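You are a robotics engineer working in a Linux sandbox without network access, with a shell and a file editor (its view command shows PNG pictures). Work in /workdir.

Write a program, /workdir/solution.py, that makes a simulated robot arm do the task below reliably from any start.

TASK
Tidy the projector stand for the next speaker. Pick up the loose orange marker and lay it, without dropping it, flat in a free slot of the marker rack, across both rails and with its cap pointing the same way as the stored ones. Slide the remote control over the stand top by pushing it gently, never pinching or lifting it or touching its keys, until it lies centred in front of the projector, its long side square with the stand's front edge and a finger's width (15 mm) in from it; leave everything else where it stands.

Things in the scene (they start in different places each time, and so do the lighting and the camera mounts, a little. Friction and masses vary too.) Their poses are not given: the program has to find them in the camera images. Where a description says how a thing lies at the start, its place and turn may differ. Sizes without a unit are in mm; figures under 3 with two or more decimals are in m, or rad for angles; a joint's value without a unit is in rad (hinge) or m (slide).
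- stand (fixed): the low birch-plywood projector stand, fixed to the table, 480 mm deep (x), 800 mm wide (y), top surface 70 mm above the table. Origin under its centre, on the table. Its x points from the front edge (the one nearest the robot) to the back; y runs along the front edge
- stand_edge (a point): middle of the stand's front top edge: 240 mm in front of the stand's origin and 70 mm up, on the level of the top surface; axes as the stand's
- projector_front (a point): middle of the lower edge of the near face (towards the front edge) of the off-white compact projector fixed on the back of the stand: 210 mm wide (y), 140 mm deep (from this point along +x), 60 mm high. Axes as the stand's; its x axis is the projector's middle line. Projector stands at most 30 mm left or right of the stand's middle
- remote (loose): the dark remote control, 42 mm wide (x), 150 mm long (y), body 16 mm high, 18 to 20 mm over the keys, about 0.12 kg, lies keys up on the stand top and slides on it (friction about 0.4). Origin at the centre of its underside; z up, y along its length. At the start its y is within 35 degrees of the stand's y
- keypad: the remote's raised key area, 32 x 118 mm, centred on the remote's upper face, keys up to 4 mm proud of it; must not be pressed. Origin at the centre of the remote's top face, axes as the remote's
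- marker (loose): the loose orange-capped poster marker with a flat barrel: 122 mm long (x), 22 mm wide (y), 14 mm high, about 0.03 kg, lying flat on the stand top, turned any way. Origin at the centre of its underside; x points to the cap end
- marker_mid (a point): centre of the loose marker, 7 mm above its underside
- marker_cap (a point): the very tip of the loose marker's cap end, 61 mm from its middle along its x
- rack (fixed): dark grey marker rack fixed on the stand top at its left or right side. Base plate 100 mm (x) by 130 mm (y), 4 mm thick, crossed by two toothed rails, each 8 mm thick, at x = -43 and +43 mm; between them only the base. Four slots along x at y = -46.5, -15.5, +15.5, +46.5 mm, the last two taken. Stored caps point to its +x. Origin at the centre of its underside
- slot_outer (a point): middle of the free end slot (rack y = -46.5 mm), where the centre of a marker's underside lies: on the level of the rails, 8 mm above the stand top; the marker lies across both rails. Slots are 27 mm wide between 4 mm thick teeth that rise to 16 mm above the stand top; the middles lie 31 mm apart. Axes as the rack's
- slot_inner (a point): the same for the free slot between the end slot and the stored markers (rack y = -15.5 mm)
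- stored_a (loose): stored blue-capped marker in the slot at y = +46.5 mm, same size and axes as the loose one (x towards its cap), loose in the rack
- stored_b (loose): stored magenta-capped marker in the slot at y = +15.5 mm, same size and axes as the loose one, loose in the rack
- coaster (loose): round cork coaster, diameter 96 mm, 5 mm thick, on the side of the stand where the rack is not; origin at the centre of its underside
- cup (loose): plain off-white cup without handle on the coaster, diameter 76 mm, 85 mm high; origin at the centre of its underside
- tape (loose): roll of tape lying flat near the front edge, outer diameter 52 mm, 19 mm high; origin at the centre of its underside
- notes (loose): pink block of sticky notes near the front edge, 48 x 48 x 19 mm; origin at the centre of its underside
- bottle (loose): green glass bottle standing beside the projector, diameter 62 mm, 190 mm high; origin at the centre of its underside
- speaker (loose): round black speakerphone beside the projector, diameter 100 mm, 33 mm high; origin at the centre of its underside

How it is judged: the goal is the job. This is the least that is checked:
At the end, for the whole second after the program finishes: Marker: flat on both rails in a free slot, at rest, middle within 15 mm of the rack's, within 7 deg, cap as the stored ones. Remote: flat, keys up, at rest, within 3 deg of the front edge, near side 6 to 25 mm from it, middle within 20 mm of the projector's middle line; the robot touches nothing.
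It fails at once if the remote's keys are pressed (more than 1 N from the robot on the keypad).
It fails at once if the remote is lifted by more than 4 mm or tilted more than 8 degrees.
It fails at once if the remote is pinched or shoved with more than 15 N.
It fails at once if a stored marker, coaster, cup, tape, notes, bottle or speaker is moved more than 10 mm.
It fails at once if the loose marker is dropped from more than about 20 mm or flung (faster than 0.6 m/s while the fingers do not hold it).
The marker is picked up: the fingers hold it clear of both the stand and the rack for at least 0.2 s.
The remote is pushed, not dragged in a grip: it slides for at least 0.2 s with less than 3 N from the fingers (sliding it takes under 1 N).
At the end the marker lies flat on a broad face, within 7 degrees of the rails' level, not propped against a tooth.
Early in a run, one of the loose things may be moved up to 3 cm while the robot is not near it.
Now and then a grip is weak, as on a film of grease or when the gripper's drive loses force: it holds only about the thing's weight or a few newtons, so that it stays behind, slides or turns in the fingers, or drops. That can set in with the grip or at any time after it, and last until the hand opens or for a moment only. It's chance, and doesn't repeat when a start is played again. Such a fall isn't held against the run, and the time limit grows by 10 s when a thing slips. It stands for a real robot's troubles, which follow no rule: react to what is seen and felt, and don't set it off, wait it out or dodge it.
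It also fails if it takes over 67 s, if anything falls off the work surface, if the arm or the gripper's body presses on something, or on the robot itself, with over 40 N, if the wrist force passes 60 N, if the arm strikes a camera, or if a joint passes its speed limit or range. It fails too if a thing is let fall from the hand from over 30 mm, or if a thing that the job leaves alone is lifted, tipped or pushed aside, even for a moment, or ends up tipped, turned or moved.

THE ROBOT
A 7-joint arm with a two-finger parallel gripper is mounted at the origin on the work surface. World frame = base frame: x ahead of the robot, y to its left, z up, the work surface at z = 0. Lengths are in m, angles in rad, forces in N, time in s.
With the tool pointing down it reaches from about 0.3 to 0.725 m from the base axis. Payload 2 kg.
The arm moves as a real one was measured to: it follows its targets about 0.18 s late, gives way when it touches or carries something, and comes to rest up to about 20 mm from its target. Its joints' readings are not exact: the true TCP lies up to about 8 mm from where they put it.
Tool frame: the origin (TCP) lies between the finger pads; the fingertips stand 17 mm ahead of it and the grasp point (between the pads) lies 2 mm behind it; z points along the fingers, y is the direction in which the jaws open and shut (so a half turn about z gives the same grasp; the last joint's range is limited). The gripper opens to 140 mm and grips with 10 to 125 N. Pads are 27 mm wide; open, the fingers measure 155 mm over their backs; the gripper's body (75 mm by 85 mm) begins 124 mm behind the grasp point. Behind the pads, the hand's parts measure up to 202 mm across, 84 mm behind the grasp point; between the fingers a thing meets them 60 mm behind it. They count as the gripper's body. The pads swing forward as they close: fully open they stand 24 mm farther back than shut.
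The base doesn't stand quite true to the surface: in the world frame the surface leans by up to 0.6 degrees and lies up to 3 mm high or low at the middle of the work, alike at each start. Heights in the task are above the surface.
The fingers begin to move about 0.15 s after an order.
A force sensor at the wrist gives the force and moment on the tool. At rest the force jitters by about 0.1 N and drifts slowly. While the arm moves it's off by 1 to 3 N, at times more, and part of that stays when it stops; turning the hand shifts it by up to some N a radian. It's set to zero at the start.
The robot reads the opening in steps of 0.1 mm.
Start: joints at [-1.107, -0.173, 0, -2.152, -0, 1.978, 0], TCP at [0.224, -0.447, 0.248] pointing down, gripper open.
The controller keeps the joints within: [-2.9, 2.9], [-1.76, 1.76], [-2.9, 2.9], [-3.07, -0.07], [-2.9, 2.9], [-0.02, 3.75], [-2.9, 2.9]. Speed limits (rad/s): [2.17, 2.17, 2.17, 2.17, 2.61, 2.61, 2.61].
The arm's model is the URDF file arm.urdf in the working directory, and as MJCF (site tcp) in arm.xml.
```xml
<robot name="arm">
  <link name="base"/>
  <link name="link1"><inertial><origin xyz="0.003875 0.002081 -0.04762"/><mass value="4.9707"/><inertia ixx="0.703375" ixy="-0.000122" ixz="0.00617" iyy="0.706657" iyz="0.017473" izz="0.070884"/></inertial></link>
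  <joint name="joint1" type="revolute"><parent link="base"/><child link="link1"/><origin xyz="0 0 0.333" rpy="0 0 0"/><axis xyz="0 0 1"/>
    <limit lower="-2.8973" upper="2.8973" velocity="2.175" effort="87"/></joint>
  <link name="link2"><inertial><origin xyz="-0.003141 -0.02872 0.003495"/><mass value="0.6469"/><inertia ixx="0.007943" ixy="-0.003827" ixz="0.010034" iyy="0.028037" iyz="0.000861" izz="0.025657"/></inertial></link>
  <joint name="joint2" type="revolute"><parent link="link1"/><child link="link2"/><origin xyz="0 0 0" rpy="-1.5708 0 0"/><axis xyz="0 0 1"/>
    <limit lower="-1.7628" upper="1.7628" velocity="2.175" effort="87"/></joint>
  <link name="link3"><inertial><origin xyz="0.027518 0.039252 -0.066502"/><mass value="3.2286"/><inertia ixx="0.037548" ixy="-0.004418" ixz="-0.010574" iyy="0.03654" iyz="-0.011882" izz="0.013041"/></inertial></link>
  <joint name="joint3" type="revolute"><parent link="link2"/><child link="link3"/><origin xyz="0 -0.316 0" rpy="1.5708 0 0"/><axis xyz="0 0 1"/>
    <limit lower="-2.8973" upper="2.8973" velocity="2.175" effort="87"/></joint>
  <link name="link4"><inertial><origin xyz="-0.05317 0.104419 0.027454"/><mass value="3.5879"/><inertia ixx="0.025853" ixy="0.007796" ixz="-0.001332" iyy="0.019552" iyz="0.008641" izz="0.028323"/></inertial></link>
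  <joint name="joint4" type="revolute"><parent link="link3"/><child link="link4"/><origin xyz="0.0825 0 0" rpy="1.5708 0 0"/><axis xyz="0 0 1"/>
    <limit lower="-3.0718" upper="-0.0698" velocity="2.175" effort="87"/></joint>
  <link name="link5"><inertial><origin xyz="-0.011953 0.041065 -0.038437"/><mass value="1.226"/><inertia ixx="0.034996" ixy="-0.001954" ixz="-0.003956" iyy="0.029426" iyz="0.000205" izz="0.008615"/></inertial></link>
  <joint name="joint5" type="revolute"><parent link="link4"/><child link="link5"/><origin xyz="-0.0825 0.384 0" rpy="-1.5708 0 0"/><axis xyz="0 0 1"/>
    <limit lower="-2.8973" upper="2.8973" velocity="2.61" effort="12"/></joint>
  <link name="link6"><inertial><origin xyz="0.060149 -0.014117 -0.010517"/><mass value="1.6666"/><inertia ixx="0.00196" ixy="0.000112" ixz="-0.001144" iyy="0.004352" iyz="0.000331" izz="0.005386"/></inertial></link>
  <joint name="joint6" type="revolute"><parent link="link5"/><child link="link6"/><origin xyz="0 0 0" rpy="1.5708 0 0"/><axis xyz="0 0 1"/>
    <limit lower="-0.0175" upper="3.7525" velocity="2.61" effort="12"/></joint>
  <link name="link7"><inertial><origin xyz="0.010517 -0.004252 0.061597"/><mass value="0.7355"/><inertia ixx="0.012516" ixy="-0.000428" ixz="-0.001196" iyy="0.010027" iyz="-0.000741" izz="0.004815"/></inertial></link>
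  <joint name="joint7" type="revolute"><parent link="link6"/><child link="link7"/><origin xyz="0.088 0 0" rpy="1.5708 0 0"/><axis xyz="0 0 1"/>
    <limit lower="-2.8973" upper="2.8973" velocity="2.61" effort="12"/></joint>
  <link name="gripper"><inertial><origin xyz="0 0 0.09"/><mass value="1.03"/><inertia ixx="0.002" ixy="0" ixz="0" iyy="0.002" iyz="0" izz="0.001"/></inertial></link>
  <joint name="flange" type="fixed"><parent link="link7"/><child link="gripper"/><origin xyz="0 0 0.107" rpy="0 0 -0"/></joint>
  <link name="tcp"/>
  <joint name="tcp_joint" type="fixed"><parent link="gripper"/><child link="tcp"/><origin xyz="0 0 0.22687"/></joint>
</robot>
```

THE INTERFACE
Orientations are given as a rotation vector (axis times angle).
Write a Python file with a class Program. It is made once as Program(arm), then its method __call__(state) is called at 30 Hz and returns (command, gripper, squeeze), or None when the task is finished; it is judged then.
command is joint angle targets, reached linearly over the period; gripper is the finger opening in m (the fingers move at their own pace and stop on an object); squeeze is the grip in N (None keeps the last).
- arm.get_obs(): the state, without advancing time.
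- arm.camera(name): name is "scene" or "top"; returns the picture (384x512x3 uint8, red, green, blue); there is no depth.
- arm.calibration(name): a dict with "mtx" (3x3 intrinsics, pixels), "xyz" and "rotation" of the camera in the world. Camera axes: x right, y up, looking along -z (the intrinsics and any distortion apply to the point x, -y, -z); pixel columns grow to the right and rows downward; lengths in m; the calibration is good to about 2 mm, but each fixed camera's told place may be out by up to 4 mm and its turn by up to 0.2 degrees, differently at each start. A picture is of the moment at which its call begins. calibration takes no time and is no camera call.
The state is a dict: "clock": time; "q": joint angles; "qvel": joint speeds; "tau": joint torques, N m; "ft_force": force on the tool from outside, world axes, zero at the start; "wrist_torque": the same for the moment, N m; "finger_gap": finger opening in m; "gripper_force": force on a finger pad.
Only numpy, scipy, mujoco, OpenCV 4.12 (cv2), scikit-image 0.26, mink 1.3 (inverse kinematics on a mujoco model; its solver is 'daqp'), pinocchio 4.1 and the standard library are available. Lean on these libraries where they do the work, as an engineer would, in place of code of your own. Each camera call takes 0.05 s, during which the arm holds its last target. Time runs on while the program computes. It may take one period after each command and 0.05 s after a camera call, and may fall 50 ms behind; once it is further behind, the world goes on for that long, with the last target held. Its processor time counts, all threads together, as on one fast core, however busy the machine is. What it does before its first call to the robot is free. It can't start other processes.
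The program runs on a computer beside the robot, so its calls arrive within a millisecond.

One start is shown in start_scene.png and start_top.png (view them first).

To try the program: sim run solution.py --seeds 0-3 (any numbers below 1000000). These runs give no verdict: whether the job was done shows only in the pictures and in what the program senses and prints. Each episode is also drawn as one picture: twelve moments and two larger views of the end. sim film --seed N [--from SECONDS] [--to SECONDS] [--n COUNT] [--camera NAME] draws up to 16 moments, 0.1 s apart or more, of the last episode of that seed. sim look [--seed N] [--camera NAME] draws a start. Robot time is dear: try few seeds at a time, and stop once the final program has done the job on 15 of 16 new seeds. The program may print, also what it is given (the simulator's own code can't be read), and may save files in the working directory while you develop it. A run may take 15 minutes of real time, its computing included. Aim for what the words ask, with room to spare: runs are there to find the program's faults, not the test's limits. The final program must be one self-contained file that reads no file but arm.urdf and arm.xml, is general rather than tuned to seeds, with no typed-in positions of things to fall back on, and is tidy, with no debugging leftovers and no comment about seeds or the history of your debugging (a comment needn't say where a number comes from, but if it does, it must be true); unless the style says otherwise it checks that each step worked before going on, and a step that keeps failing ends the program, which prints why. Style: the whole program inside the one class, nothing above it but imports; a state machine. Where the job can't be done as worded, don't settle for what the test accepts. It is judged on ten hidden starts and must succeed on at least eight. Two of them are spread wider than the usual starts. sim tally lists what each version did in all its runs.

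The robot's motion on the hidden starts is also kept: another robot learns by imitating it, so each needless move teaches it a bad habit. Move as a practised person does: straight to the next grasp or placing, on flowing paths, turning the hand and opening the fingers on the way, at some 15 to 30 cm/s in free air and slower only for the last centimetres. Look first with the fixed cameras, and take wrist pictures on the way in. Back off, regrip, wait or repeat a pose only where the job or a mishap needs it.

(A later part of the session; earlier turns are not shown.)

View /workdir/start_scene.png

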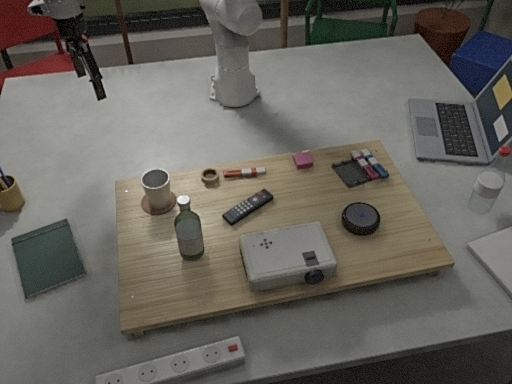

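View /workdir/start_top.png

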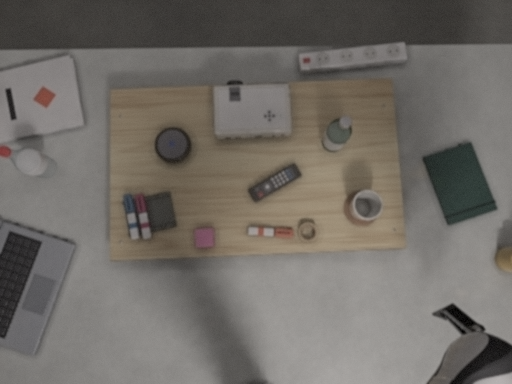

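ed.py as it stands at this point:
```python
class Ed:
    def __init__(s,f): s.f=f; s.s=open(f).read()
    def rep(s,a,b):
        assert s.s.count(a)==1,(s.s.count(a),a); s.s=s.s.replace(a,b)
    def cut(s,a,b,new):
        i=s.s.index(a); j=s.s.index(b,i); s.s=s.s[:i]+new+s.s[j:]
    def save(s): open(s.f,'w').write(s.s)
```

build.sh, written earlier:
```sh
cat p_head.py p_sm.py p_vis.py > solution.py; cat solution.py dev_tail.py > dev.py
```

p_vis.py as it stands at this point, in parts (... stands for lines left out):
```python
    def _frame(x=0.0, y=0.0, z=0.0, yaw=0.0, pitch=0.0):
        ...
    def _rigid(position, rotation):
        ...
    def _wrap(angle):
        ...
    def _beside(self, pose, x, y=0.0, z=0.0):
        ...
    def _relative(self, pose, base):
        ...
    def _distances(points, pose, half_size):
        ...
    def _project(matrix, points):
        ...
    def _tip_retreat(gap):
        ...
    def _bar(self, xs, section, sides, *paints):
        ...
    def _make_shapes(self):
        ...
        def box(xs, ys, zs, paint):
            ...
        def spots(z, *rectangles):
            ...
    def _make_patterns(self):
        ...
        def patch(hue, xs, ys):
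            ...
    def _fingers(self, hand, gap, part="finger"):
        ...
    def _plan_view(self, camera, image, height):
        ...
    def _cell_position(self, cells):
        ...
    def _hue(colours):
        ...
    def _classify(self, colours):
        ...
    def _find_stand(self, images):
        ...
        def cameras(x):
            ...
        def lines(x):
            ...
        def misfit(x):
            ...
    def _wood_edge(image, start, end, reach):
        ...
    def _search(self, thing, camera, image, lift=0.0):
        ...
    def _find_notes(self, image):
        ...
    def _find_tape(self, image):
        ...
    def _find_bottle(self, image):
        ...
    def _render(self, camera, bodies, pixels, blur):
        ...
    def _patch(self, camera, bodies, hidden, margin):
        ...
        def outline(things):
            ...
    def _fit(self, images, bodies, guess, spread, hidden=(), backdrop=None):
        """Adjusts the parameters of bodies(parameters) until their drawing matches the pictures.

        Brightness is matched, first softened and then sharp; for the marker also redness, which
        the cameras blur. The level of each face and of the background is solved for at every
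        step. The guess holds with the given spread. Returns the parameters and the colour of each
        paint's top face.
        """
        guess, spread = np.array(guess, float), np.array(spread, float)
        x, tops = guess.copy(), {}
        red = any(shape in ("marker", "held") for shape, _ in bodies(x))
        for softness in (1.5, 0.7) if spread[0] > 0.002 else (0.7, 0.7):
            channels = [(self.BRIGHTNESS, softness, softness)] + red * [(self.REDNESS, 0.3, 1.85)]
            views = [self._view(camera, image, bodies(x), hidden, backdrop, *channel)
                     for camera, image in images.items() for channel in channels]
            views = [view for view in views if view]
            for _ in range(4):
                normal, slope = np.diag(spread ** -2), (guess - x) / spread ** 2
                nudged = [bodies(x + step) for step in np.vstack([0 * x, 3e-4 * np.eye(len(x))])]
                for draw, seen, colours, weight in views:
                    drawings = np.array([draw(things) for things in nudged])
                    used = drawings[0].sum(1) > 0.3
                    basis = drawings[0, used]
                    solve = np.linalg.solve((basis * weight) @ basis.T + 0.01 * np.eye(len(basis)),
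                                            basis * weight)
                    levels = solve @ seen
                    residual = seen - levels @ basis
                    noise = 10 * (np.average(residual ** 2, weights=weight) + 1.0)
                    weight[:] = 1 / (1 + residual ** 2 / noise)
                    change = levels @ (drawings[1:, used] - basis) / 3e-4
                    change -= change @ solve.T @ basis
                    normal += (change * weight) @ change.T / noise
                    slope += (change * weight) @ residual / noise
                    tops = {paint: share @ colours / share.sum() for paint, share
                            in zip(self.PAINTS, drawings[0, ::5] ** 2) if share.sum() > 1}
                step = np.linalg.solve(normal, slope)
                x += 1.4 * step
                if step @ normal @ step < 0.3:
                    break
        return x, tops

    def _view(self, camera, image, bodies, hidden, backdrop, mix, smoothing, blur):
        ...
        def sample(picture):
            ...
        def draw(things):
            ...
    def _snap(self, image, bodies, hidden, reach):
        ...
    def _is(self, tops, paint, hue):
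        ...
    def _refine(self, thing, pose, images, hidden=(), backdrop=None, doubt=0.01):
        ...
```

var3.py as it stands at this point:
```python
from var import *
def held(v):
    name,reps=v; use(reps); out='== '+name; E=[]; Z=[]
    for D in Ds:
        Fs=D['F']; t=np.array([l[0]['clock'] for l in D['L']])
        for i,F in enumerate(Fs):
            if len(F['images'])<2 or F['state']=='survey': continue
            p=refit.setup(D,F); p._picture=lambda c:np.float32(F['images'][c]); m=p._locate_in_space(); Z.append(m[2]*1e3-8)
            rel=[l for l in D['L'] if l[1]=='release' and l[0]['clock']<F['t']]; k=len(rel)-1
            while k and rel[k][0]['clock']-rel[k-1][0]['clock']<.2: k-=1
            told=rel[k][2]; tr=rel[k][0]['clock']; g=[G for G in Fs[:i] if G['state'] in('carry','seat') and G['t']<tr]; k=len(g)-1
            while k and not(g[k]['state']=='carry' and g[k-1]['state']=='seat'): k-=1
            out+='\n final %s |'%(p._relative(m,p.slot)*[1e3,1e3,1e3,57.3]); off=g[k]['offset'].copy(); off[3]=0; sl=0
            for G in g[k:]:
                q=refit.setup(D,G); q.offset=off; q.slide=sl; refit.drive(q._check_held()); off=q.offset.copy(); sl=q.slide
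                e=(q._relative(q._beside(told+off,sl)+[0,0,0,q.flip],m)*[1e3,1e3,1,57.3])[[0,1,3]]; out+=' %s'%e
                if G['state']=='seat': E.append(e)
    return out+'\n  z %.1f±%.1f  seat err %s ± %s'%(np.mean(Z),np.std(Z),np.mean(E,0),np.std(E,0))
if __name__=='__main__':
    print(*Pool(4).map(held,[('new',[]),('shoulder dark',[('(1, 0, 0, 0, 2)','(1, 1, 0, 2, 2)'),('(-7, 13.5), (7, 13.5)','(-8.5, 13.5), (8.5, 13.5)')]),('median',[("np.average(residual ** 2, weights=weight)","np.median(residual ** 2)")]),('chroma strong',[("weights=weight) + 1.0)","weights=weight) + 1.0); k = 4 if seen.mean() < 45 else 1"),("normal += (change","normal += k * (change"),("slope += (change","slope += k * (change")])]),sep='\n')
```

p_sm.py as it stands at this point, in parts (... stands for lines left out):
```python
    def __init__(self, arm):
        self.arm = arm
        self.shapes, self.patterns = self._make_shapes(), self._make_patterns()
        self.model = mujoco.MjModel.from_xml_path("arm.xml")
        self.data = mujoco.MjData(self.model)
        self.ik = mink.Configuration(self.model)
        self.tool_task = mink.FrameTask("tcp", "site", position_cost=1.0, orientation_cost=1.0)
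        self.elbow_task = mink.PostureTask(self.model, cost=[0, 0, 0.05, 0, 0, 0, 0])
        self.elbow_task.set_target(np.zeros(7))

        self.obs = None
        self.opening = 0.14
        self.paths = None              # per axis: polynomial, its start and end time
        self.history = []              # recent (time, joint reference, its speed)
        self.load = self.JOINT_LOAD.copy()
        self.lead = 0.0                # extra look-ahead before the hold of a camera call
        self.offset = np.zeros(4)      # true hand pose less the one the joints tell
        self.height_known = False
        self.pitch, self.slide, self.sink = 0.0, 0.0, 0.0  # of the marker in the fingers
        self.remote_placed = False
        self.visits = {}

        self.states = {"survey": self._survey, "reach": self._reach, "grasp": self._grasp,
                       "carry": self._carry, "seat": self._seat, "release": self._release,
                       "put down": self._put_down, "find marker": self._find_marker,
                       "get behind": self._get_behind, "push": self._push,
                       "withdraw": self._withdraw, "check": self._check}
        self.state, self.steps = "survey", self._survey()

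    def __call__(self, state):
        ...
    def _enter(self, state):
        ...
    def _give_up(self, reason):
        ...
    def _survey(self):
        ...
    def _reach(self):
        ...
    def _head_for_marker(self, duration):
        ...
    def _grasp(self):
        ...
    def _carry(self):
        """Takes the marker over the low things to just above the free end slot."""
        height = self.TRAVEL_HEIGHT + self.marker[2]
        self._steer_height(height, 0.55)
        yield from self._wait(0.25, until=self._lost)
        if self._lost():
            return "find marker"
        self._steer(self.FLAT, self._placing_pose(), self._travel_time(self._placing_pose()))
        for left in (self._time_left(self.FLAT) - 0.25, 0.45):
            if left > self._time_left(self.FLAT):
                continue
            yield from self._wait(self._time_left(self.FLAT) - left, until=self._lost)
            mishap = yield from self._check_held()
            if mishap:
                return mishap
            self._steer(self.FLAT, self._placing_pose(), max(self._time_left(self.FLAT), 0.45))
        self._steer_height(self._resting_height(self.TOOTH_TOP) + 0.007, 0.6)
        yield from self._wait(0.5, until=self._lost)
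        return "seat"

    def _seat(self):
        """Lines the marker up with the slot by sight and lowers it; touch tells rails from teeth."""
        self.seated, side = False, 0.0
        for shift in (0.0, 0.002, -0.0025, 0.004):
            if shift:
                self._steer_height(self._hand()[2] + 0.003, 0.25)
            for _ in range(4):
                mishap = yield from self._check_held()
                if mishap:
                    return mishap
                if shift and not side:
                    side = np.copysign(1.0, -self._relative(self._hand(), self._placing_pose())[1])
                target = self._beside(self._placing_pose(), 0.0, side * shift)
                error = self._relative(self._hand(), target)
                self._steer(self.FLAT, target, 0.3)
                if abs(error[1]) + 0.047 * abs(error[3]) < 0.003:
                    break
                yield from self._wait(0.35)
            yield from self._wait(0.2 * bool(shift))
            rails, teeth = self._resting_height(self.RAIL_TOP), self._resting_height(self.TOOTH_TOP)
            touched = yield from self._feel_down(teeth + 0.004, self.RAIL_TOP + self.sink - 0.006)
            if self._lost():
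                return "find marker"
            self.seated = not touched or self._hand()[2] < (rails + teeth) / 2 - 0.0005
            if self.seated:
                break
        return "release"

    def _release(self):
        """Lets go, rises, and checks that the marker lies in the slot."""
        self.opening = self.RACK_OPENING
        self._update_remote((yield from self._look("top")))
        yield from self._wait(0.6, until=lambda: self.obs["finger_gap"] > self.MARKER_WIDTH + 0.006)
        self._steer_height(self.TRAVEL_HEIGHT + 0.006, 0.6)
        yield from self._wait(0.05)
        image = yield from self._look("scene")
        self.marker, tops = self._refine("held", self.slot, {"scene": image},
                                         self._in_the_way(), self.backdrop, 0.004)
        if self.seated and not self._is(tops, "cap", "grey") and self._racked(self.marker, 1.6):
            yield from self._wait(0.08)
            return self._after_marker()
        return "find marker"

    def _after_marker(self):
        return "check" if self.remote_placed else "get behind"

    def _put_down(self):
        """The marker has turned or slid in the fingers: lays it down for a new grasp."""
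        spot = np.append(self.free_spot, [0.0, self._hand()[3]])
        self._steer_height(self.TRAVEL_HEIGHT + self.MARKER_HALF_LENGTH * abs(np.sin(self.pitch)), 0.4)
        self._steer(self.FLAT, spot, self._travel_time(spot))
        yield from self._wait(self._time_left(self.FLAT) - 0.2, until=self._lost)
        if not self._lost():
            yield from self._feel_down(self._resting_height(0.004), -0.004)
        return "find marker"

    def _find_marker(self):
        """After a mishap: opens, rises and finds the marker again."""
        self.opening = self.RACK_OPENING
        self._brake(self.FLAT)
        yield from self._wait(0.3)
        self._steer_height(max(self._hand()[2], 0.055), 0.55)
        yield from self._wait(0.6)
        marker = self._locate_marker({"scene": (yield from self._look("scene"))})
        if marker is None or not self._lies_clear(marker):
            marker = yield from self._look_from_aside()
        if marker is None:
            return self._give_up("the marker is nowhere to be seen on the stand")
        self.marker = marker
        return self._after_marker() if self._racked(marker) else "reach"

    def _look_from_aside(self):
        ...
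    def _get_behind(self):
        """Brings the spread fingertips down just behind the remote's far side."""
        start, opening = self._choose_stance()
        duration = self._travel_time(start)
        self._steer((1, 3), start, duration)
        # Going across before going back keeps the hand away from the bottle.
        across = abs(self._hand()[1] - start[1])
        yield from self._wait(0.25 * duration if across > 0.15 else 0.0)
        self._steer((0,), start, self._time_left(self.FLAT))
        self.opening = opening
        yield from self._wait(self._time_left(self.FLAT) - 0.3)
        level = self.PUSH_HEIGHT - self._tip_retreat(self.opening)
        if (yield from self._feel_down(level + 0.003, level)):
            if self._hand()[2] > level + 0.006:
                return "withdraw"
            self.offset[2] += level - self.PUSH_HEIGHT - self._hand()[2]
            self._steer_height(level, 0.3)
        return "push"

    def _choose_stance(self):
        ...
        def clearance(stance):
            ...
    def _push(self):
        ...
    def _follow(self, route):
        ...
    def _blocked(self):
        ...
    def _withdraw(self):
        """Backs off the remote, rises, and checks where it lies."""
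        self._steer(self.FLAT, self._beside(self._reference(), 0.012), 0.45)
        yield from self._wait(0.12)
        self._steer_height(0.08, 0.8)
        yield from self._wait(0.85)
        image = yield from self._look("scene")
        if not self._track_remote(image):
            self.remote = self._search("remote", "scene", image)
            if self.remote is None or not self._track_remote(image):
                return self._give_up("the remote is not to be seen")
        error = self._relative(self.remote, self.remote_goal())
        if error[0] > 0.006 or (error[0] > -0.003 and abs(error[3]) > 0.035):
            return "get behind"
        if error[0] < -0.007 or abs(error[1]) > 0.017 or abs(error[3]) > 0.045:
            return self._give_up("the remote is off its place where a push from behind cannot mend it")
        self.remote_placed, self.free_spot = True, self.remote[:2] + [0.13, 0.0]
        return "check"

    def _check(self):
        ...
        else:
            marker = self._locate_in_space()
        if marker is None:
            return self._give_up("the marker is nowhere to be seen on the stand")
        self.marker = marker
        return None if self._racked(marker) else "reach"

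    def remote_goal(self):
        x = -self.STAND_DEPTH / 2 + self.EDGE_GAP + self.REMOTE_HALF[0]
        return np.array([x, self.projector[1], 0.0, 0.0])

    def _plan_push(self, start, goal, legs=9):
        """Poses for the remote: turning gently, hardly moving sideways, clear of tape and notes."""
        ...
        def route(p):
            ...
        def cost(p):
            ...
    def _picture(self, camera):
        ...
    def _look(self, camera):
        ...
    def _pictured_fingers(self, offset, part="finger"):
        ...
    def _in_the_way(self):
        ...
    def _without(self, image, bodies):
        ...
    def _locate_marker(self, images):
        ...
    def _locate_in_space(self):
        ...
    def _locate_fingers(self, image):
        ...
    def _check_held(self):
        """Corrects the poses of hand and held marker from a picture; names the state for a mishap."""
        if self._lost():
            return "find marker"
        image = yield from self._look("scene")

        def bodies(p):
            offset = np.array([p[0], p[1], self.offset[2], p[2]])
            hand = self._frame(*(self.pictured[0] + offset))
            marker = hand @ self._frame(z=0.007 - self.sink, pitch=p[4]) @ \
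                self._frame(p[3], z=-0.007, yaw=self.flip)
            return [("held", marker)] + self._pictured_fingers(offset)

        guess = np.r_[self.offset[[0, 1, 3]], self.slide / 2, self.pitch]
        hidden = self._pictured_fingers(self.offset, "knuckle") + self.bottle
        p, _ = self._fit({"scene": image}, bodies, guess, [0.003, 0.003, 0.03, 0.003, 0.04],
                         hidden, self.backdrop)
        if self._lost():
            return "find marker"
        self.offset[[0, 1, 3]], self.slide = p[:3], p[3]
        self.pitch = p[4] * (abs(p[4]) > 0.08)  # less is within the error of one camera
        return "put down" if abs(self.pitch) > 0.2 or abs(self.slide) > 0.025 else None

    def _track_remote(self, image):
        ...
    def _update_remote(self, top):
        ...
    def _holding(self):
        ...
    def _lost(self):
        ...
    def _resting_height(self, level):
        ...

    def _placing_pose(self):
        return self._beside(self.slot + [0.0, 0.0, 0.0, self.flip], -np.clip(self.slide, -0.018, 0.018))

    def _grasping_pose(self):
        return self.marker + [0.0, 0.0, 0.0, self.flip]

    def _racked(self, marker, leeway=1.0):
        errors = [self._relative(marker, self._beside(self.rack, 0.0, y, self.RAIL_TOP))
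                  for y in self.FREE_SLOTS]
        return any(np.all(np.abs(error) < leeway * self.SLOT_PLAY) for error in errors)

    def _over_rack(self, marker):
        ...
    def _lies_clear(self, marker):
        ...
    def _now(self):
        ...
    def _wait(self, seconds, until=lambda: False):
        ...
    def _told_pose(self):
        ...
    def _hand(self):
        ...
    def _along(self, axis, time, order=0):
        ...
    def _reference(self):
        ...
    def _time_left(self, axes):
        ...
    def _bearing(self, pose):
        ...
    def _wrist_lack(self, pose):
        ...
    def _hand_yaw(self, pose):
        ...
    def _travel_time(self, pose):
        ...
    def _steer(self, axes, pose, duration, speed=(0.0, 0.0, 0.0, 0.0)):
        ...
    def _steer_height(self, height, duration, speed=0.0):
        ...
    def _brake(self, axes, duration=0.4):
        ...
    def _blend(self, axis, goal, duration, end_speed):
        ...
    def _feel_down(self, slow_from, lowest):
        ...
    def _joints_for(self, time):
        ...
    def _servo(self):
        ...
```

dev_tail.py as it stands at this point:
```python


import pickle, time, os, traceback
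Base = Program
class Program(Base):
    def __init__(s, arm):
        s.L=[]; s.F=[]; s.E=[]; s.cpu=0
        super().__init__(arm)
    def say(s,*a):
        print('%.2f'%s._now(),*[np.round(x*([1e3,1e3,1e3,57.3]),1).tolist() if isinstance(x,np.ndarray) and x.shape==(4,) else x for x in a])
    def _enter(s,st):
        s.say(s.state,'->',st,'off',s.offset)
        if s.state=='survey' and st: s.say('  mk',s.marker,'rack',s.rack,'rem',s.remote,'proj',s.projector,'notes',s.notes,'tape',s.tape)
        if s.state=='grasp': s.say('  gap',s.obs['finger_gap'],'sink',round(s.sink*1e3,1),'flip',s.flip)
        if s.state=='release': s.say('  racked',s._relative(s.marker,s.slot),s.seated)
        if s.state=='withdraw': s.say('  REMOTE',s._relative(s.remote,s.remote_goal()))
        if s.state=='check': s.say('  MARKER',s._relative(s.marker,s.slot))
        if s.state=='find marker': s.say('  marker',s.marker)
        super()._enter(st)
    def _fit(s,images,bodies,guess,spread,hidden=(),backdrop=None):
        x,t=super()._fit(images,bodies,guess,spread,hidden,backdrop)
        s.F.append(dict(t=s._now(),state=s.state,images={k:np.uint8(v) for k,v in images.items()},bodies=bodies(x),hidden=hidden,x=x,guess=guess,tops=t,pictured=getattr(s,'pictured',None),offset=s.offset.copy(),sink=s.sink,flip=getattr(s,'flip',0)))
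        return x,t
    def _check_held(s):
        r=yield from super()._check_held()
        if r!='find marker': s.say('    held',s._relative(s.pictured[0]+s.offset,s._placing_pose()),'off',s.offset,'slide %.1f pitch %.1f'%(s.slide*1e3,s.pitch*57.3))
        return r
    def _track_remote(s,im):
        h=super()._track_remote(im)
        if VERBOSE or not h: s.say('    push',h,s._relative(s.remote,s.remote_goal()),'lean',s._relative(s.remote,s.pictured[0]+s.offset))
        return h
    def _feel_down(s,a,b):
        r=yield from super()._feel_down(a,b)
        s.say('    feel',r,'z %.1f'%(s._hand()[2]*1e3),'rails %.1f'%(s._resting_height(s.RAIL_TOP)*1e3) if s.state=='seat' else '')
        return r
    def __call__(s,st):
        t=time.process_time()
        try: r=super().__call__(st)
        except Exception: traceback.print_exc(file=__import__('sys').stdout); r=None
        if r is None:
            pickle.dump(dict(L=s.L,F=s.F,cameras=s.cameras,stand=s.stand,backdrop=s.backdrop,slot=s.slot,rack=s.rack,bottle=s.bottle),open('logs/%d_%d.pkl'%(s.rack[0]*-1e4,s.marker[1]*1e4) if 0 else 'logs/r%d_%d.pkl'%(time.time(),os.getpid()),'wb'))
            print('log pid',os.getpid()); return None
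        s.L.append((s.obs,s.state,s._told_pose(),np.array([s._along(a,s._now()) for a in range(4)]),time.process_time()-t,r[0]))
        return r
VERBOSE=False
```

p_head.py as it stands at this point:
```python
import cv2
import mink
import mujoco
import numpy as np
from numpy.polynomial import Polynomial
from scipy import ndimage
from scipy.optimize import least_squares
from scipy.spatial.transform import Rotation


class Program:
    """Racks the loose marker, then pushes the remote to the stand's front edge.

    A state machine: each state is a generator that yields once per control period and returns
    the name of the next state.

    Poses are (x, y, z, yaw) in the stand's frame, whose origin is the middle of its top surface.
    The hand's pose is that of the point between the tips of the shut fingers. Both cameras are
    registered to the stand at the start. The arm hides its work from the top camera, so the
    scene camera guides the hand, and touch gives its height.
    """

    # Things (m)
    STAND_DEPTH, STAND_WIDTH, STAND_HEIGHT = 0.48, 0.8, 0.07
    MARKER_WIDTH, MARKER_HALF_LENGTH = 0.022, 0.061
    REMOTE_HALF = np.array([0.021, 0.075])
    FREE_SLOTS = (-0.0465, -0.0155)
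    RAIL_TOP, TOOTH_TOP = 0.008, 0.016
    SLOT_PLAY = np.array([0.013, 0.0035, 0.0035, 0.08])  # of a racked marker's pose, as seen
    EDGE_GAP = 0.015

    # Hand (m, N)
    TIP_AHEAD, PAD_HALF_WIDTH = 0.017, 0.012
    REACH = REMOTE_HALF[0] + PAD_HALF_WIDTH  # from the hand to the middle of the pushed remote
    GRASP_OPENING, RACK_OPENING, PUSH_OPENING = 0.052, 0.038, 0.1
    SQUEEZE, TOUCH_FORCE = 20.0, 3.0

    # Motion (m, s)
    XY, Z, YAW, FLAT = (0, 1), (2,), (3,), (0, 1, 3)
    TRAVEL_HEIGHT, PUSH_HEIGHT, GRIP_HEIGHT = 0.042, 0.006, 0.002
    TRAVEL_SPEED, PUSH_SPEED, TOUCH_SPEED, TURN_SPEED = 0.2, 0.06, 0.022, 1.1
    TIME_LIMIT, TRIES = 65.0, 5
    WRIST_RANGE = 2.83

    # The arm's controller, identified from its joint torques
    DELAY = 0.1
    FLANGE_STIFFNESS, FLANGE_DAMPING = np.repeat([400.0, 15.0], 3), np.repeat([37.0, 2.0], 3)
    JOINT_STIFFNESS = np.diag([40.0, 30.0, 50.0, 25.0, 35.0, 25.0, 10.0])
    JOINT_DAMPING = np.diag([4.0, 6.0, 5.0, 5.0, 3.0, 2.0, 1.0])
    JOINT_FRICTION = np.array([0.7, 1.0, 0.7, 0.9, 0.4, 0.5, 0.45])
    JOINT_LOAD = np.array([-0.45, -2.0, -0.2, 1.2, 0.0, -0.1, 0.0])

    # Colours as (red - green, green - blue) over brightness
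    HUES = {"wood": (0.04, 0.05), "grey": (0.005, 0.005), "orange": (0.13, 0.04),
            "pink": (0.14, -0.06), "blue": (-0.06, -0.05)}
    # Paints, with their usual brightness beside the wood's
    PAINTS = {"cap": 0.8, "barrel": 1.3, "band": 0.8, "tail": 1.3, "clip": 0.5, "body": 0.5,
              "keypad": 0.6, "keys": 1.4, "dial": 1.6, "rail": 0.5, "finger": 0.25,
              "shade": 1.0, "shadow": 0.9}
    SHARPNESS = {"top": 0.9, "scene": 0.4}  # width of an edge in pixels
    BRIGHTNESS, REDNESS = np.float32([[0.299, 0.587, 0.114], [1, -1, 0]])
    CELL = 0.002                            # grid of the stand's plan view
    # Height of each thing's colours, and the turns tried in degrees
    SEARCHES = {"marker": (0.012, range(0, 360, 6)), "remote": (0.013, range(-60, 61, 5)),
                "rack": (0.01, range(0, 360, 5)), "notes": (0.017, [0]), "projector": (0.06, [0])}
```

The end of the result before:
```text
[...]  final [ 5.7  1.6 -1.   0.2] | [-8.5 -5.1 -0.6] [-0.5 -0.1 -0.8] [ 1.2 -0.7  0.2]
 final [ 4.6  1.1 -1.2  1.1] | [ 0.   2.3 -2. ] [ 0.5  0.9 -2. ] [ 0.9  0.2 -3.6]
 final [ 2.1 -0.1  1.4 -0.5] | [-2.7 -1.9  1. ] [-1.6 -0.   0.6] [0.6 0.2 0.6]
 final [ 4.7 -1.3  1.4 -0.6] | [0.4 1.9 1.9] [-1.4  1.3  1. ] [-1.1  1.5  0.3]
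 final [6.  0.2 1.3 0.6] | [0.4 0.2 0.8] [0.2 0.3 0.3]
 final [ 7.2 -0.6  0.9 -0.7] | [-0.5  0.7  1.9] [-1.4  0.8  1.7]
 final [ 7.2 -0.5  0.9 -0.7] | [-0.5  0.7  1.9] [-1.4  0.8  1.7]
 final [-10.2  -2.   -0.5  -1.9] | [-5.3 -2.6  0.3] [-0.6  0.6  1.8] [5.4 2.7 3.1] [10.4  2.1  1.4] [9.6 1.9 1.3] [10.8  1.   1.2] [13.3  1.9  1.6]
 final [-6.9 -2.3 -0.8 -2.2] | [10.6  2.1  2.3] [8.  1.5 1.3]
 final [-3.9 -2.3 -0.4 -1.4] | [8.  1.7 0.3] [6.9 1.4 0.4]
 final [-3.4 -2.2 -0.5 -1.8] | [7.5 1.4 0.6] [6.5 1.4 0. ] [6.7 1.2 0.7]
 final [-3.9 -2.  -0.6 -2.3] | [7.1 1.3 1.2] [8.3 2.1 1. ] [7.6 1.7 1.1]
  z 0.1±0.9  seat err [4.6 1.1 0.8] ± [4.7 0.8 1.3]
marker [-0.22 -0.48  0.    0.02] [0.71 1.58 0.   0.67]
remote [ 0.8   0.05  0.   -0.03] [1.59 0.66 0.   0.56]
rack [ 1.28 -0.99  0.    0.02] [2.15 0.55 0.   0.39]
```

```bash
cd /workdir; python - <<'E'
from ed import Ed
v=Ed('p_vis.py'); v.rep("np.average(residual ** 2, weights=weight)","np.median(residual ** 2)"); v.save()
s=Ed('p_sm.py')
s.cut('    def _release','    def _put_down','''    def _release(self):
        """Lets go and rises; the top camera meanwhile has a clear view of the remote."""
        self.opening = self.RACK_OPENING
        self._update_remote((yield from self._look("top")))
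        yield from self._wait(0.6, until=lambda: self.obs["finger_gap"] > self.MARKER_WIDTH + 0.004)
        if not self.seated:
            return "find marker"
        self._steer_height(self.TRAVEL_HEIGHT + 0.006, 0.55)
        yield from self._wait(0.2)
        return "get behind"

''')
s.rep('''        return self._after_marker() if self._racked(marker) else "reach"
''','''        self.marker_racked = self._racked(marker)
        return "get behind" if self.marker_racked else "reach"
''')
s.cut('        self.remote_placed, self.free_spot','    def remote_goal','        return None\n\n')
s.rep(', "check": self._check}','}')
s.rep("self.remote_placed = False","self.marker_racked = False")
s.rep('''        self.opening = opening
''','''        self.opening = opening
        if not self.marker_racked:
            yield from self._wait(self._time_left(self.FLAT) - 0.55)
            self.marker_racked = self._seen_in_slot((yield from self._look("scene")))
            if not self.marker_racked:
                return "find marker"
''')
s.rep('''"""Brings the spread fingertips down just behind the remote's far side."""''','''"""Brings the spread fingertips down behind the remote, checking the rack on the way."""''')
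s.rep('''    def _track_remote(''','''    def _seen_in_slot(self, image):
        self.marker, tops = self._refine("held", self.slot, {"scene": image}, self._in_the_way(),
                                         self.backdrop)
        return not self._is(tops, "cap", "grey") and self._racked(self.marker)

    def _track_remote(''')
s.rep("def _racked(self, marker, leeway=1.0)","def _racked(self, marker)"); s.rep("leeway * self.SLOT","self.SLOT")
s.rep("(rails + teeth) / 2 - 0.0005","(rails + teeth) / 2")
s.rep('''        self.offset[[0, 1, 3]], self.slide = p[:3], p[3]
''','''        along, across, _, turn = self._relative([p[0], p[1], 0.0, p[2] + self.pictured[0][3]],
                                                self.offset * [1, 1, 0, 0] + self.pictured[0] * [0, 0, 0, 1])
        turn -= self.offset[3]
        slide = p[3] - self.slide
        if self.state == "seat":
            # Over the dark rack the marker's ends are unclear, so the earlier picture counts too.
            if abs(along + slide) < 0.013:
                along = slide = 0.0
            across, turn = 0.7 * across, 0.5 * turn
        self.offset[:2] += self._frame(yaw=self.pictured[0][3])[:2, :2] @ [along, across]
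        self.offset[3] += turn
        self.slide += slide
''')
s.rep('''        along, across, _, turn = self._relative([p[0], p[1], 0.0, p[2] + self.pictured[0][3]],
                                                self.offset * [1, 1, 0, 0] + self.pictured[0] * [0, 0, 0, 1])
        turn -= self.offset[3]
        slide = p[3] - self.slide
''','''        axes = self._frame(yaw=self.pictured[0][3])[:2, :2]
        along, across = (p[:2] - self.offset[:2]) @ axes
        turn, slide = p[2] - self.offset[3], p[3] - self.slide
''')
s.rep("self._frame(yaw=self.pictured[0][3])[:2, :2] @ [along, across]","axes @ [along, across]")
s.rep("self.slide / 2, self.pitch]","self.slide, self.pitch]")
s.rep("(self._time_left(self.FLAT) - 0.25, 0.45):\n            if left > self._time_left(self.FLAT):\n                continue\n","[self._time_left(self.FLAT) - 0.25] + [0.45] * (self._time_left(self.FLAT) > 1.0):\n")
s.rep("[0.45] * (self._time_left(self.FLAT) > 1.0)","[0.45] * int(self._time_left(self.FLAT) > 1.0)")
s.save()
h=Ed('p_head.py'); h.rep("[0.013, 0.0035, 0.0035, 0.08]","[0.013, 0.004, 0.0035, 0.08]"); h.save()
d=Ed('dev_tail.py'); d.rep("        if s.state=='release': s.say('  racked',s._relative(s.marker,s.slot),s.seated)\n",""); d.rep("s.state=='check'","s.state=='get behind'"); d.rep("s.say(s.state,'->',st,'off',s.offset)","s.say(s.state,'->',st,s.offset if s.state in('grasp','push') else '')"); d.save()
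E
sh build.sh; sim run dev.py --seeds 22-27 | grep -v "drawn\|peaks\|printed\|survey ->\|-> grasp\|-> seat\|-> release\|-> get behind"
```

```text
seed 22: ran (17.43 s, 0.25 s of it while the program computed)
    0.38   mk [-174.4, 36.6, 0.0, 105.3] rack [-125.1, -287.4, 0.0, -13.6] rem [-34.1, -1.0, 0.0, 12.1] proj [88.0, 28.0, 0.0, 0.0] notes [-181.0, 142.0, 0.0, 0.0] tape [-180.0, -136.0, 0.0, 0.0]
    4.15     feel True z 1.7 
    4.45 grasp -> carry [-8.8, 3.7, -3.9, 0.0]
    4.45   gap 0.020711 sink 2.0 flip 0.0
    5.07     held [-128.0, 347.4, 32.2, 117.1] off [-12.3, 4.8, -3.9, -1.3] slide -1.2 pitch 0.0
    6.52     held [-8.3, 33.3, 33.7, 10.8] off [-6.0, 6.1, -3.9, -0.7] slide -3.8 pitch 0.0
    7.10     held [0.1, 1.5, 19.6, 0.2] off [-5.6, 7.9, -3.9, -0.6] slide -3.8 pitch 0.0
    7.93     feel True z 11.3 rails 10.0
    11.03     feel False z -0.9 
    11.03 get behind -> push 
    11.03   MARKER [2.5, -2.9, 0.0, 0.4]
    15.05 push -> withdraw [-5.6, 7.9, -3.9, -3.0]
    16.13 withdraw -> None 
    16.13   REMOTE [1.2, -0.4, 0.0, 0.5]
    log pid 24912
seed 23: ran (17.42 s, 0.28 s of it while the program computed)
    0.35   mk [-177.7, -7.7, 0.0, 39.7] rack [-113.6, -287.6, 0.0, -5.0] rem [-30.3, -14.0, 0.0, -2.6] proj [90.0, 20.0, 0.0, 0.0] notes [-175.8, 143.3, 0.0, -8.1] tape [-178.0, -140.0, 0.0, 0.0]
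    4.38     feel True z 1.8 
    4.68 grasp -> carry [-6.3, 4.2, -4.0, 0.0]
    4.68   gap 0.020711 sink 2.0 flip 0.0
    5.30     held [-91.4, 316.5, 32.2, 43.4] off [-9.5, 3.8, -4.0, -0.8] slide -1.0 pitch 0.0
    6.55     held [-6.5, 38.9, 33.8, 5.0] off [-4.7, 5.9, -4.0, -0.7] slide -1.1 pitch 0.0
    7.13     held [-0.3, 0.2, 19.6, 0.3] off [-4.7, 6.2, -4.0, -0.3] slide -1.1 pitch 0.0
    8.03     feel True z 9.3 rails 10.0
    11.00     feel False z -1.0 
    11.00 get behind -> push 
    11.00   MARKER [1.1, -1.2, 0.0, -0.5]
    14.98 push -> withdraw [-4.7, 6.2, -4.0, -1.1]
    16.07 withdraw -> None 
    16.07   REMOTE [-1.2, 0.3, 0.0, 0.6]
    log pid 24915
seed 24: ran (24.59 s, 0.21 s of it while the program computed)
    0.29   mk [-181.0, -32.8, 0.0, -133.4] rack [-101.1, 279.9, 0.0, -3.1] rem [-27.0, 37.7, 0.0, -10.8] proj [88.0, 4.0, 0.0, 0.0] notes [-172.0, -142.0, 0.0, 0.0] tape [-188.0, 144.0, 0.0, 0.0]
    2.14 reach -> find marker 
    4.89 find marker -> reach 
    4.89   marker [-181.5, -32.3, 0.0, -132.9]
    6.54 reach -> find marker 
    9.43 find marker -> reach 
    9.43   marker [-181.5, -32.3, 0.0, -133.0]
    12.21     feel True z 3.7 
    12.51 grasp -> carry [-2.9, 5.5, -5.9, 0.0]
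    12.51   gap 0.020711 sink 2.0 flip 0.0
    13.12     held [-70.4, -264.0, 32.3, -130.4] off [-9.2, 9.7, -5.9, -1.7] slide -1.0 pitch -0.0
    14.38     held [-10.7, -31.6, 33.8, -14.8] off [-9.2, 5.3, -5.9, -2.7] slide -4.5 pitch 0.0
    14.96     held [0.1, -0.6, 19.6, -0.6] off [-9.2, 4.6, -5.9, -3.2] slide -4.5 pitch -0.0
    15.76     feel True z 11.7 rails 10.0
    18.16     feel False z -1.0 
    18.16 get behind -> push 
    18.16   MARKER [-1.3, -1.1, 0.0, -0.8]
    22.21 push -> withdraw [-9.2, 4.6, -5.9, -2.5]
    Stopped in state 'withdraw': the remote is off its place where a push from behind cannot mend it.
    23.29 withdraw -> None 
    23.29   REMOTE [-3.7, 0.7, 0.0, 4.1]
    log pid 24913
seed 25: ran (16.27 s, 0.2 s of it while the program computed)
    0.33   mk [-180.6, 34.5, 0.0, 8.7] rack [-123.4, 292.2, 0.0, 11.4] rem [-42.4, -38.1, 0.0, -26.2] proj [80.0, -18.0, 0.0, 0.0] notes [-186.3, 135.8, 0.0, -4.8] tape [-178.0, -144.0, 0.0, 0.0]
    4.10     feel True z 4.7 
    4.40 grasp -> carry [-0.4, 0.5, -6.9, 0.0]
    4.40   gap 0.020711 sink 2.0 flip 0.0
    5.02     held [-100.1, -189.9, 32.0, -3.6] off [-3.5, 1.3, -6.9, -1.2] slide 7.4 pitch 0.0
    5.73     held [-21.2, -44.9, 33.6, -1.5] off [-9.4, 1.2, -6.9, -1.7] slide 14.9 pitch -0.0
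    6.32     held [0.1, -0.5, 19.6, -0.9] off [-9.3, 1.0, -6.9, -2.4] slide 14.9 pitch -0.0
    7.22     feel True z 9.7 rails 10.0
    10.12     feel False z -1.0 
    10.12 get behind -> push 
    10.12   MARKER [-6.4, 0.0, 0.0, 0.2]
    13.88 push -> withdraw [-9.3, 1.0, -6.9, -2.6]
    14.97 withdraw -> None 
    14.97   REMOTE [1.5, -0.9, 0.0, -0.1]
    log pid 24918
seed 26: ran (17.7 s, 0.18 s of it while the program computed)
    0.32   mk [-175.4, -1.6, 0.0, -97.8] rack [-118.0, -290.2, 0.0, -4.9] rem [-30.4, 24.0, 0.0, 16.3] proj [88.0, 2.0, 0.0, 0.0] notes [-180.0, -137.0, 0.0, 0.0] tape [-192.0, 140.0, 0.0, 0.0]
    4.15     feel True z 4.4 
    4.45 grasp -> carry [-5.3, 5.0, -6.7, 0.0]
    4.45   gap 0.020711 sink 2.0 flip 0.0
    5.07     held [-86.9, 329.3, 32.2, -93.2] off [-11.2, 7.6, -6.7, -0.9] slide 0.6 pitch -0.0
    6.65     held [0.1, 25.5, 33.7, -7.1] off [-3.8, 9.0, -6.7, -1.4] slide -0.1 pitch -0.0
    7.23     held [-0.3, -1.1, 19.4, -0.5] off [-3.9, 7.9, -6.7, -1.8] slide -0.1 pitch -0.0
    8.07     feel True z 10.9 rails 10.0
    11.30     feel False z -1.0 
    11.30 get behind -> push 
    11.30   MARKER [-3.2, -0.9, 0.0, 0.3]
    15.32 push -> withdraw [-3.9, 7.9, -6.7, -1.7]
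    16.40 withdraw -> None 
    16.40   REMOTE [-1.0, 0.1, 0.0, -0.8]
    log pid 28908
seed 27: ran (20.93 s, 0.18 s of it while the program computed)
    0.32   mk [-179.7, -36.0, 0.0, -100.1] rack [-119.4, -284.2, 0.0, -9.4] rem [-28.6, 54.0, 0.0, -21.8] proj [90.0, 16.0, 0.0, 0.0] notes [-197.0, -135.0, 0.0, 0.0] tape [-202.0, 138.0, 0.0, 0.0]
    4.12     feel True z 2.6 
    4.42 grasp -> carry [0.8, 2.1, -4.8, 0.0]
    4.42   gap 0.020711 sink 2.0 flip 0.0
    5.03     held [-108.0, 278.8, 32.3, -91.6] off [-6.9, 3.0, -4.8, -1.5] slide -1.0 pitch 0.0
    6.55     held [-5.8, 23.6, 33.8, -7.7] off [-1.0, 4.3, -4.8, -2.1] slide -3.7 pitch 0.0
    7.13     held [-0.2, 0.8, 19.5, 1.0] off [-0.9, 5.2, -4.8, -1.1] slide -3.7 pitch 0.0
    8.07     feel True z 8.8 rails 10.0
    11.27     feel False z -1.0 
    11.27 get behind -> push 
    11.27   MARKER [4.8, -0.4, 0.0, 0.1]
    15.13 push -> withdraw [-0.9, 5.2, -4.8, -4.3]
    16.22   REMOTE [0.4, -1.2, 0.0, 3.2]
    17.72     feel False z -0.7 
    17.72 get behind -> push 
    17.72   MARKER [4.8, -0.4, 0.0, 0.1]
    18.55 push -> withdraw [-0.9, 5.2, -4.8, -4.3]
    Stopped in state 'withdraw': the remote is off its place where a push from behind cannot mend it.
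    19.63 withdraw -> None 
    19.63   REMOTE [-4.6, -1.8, 0.0, 4.3]
    log pid 28961
6 run
```

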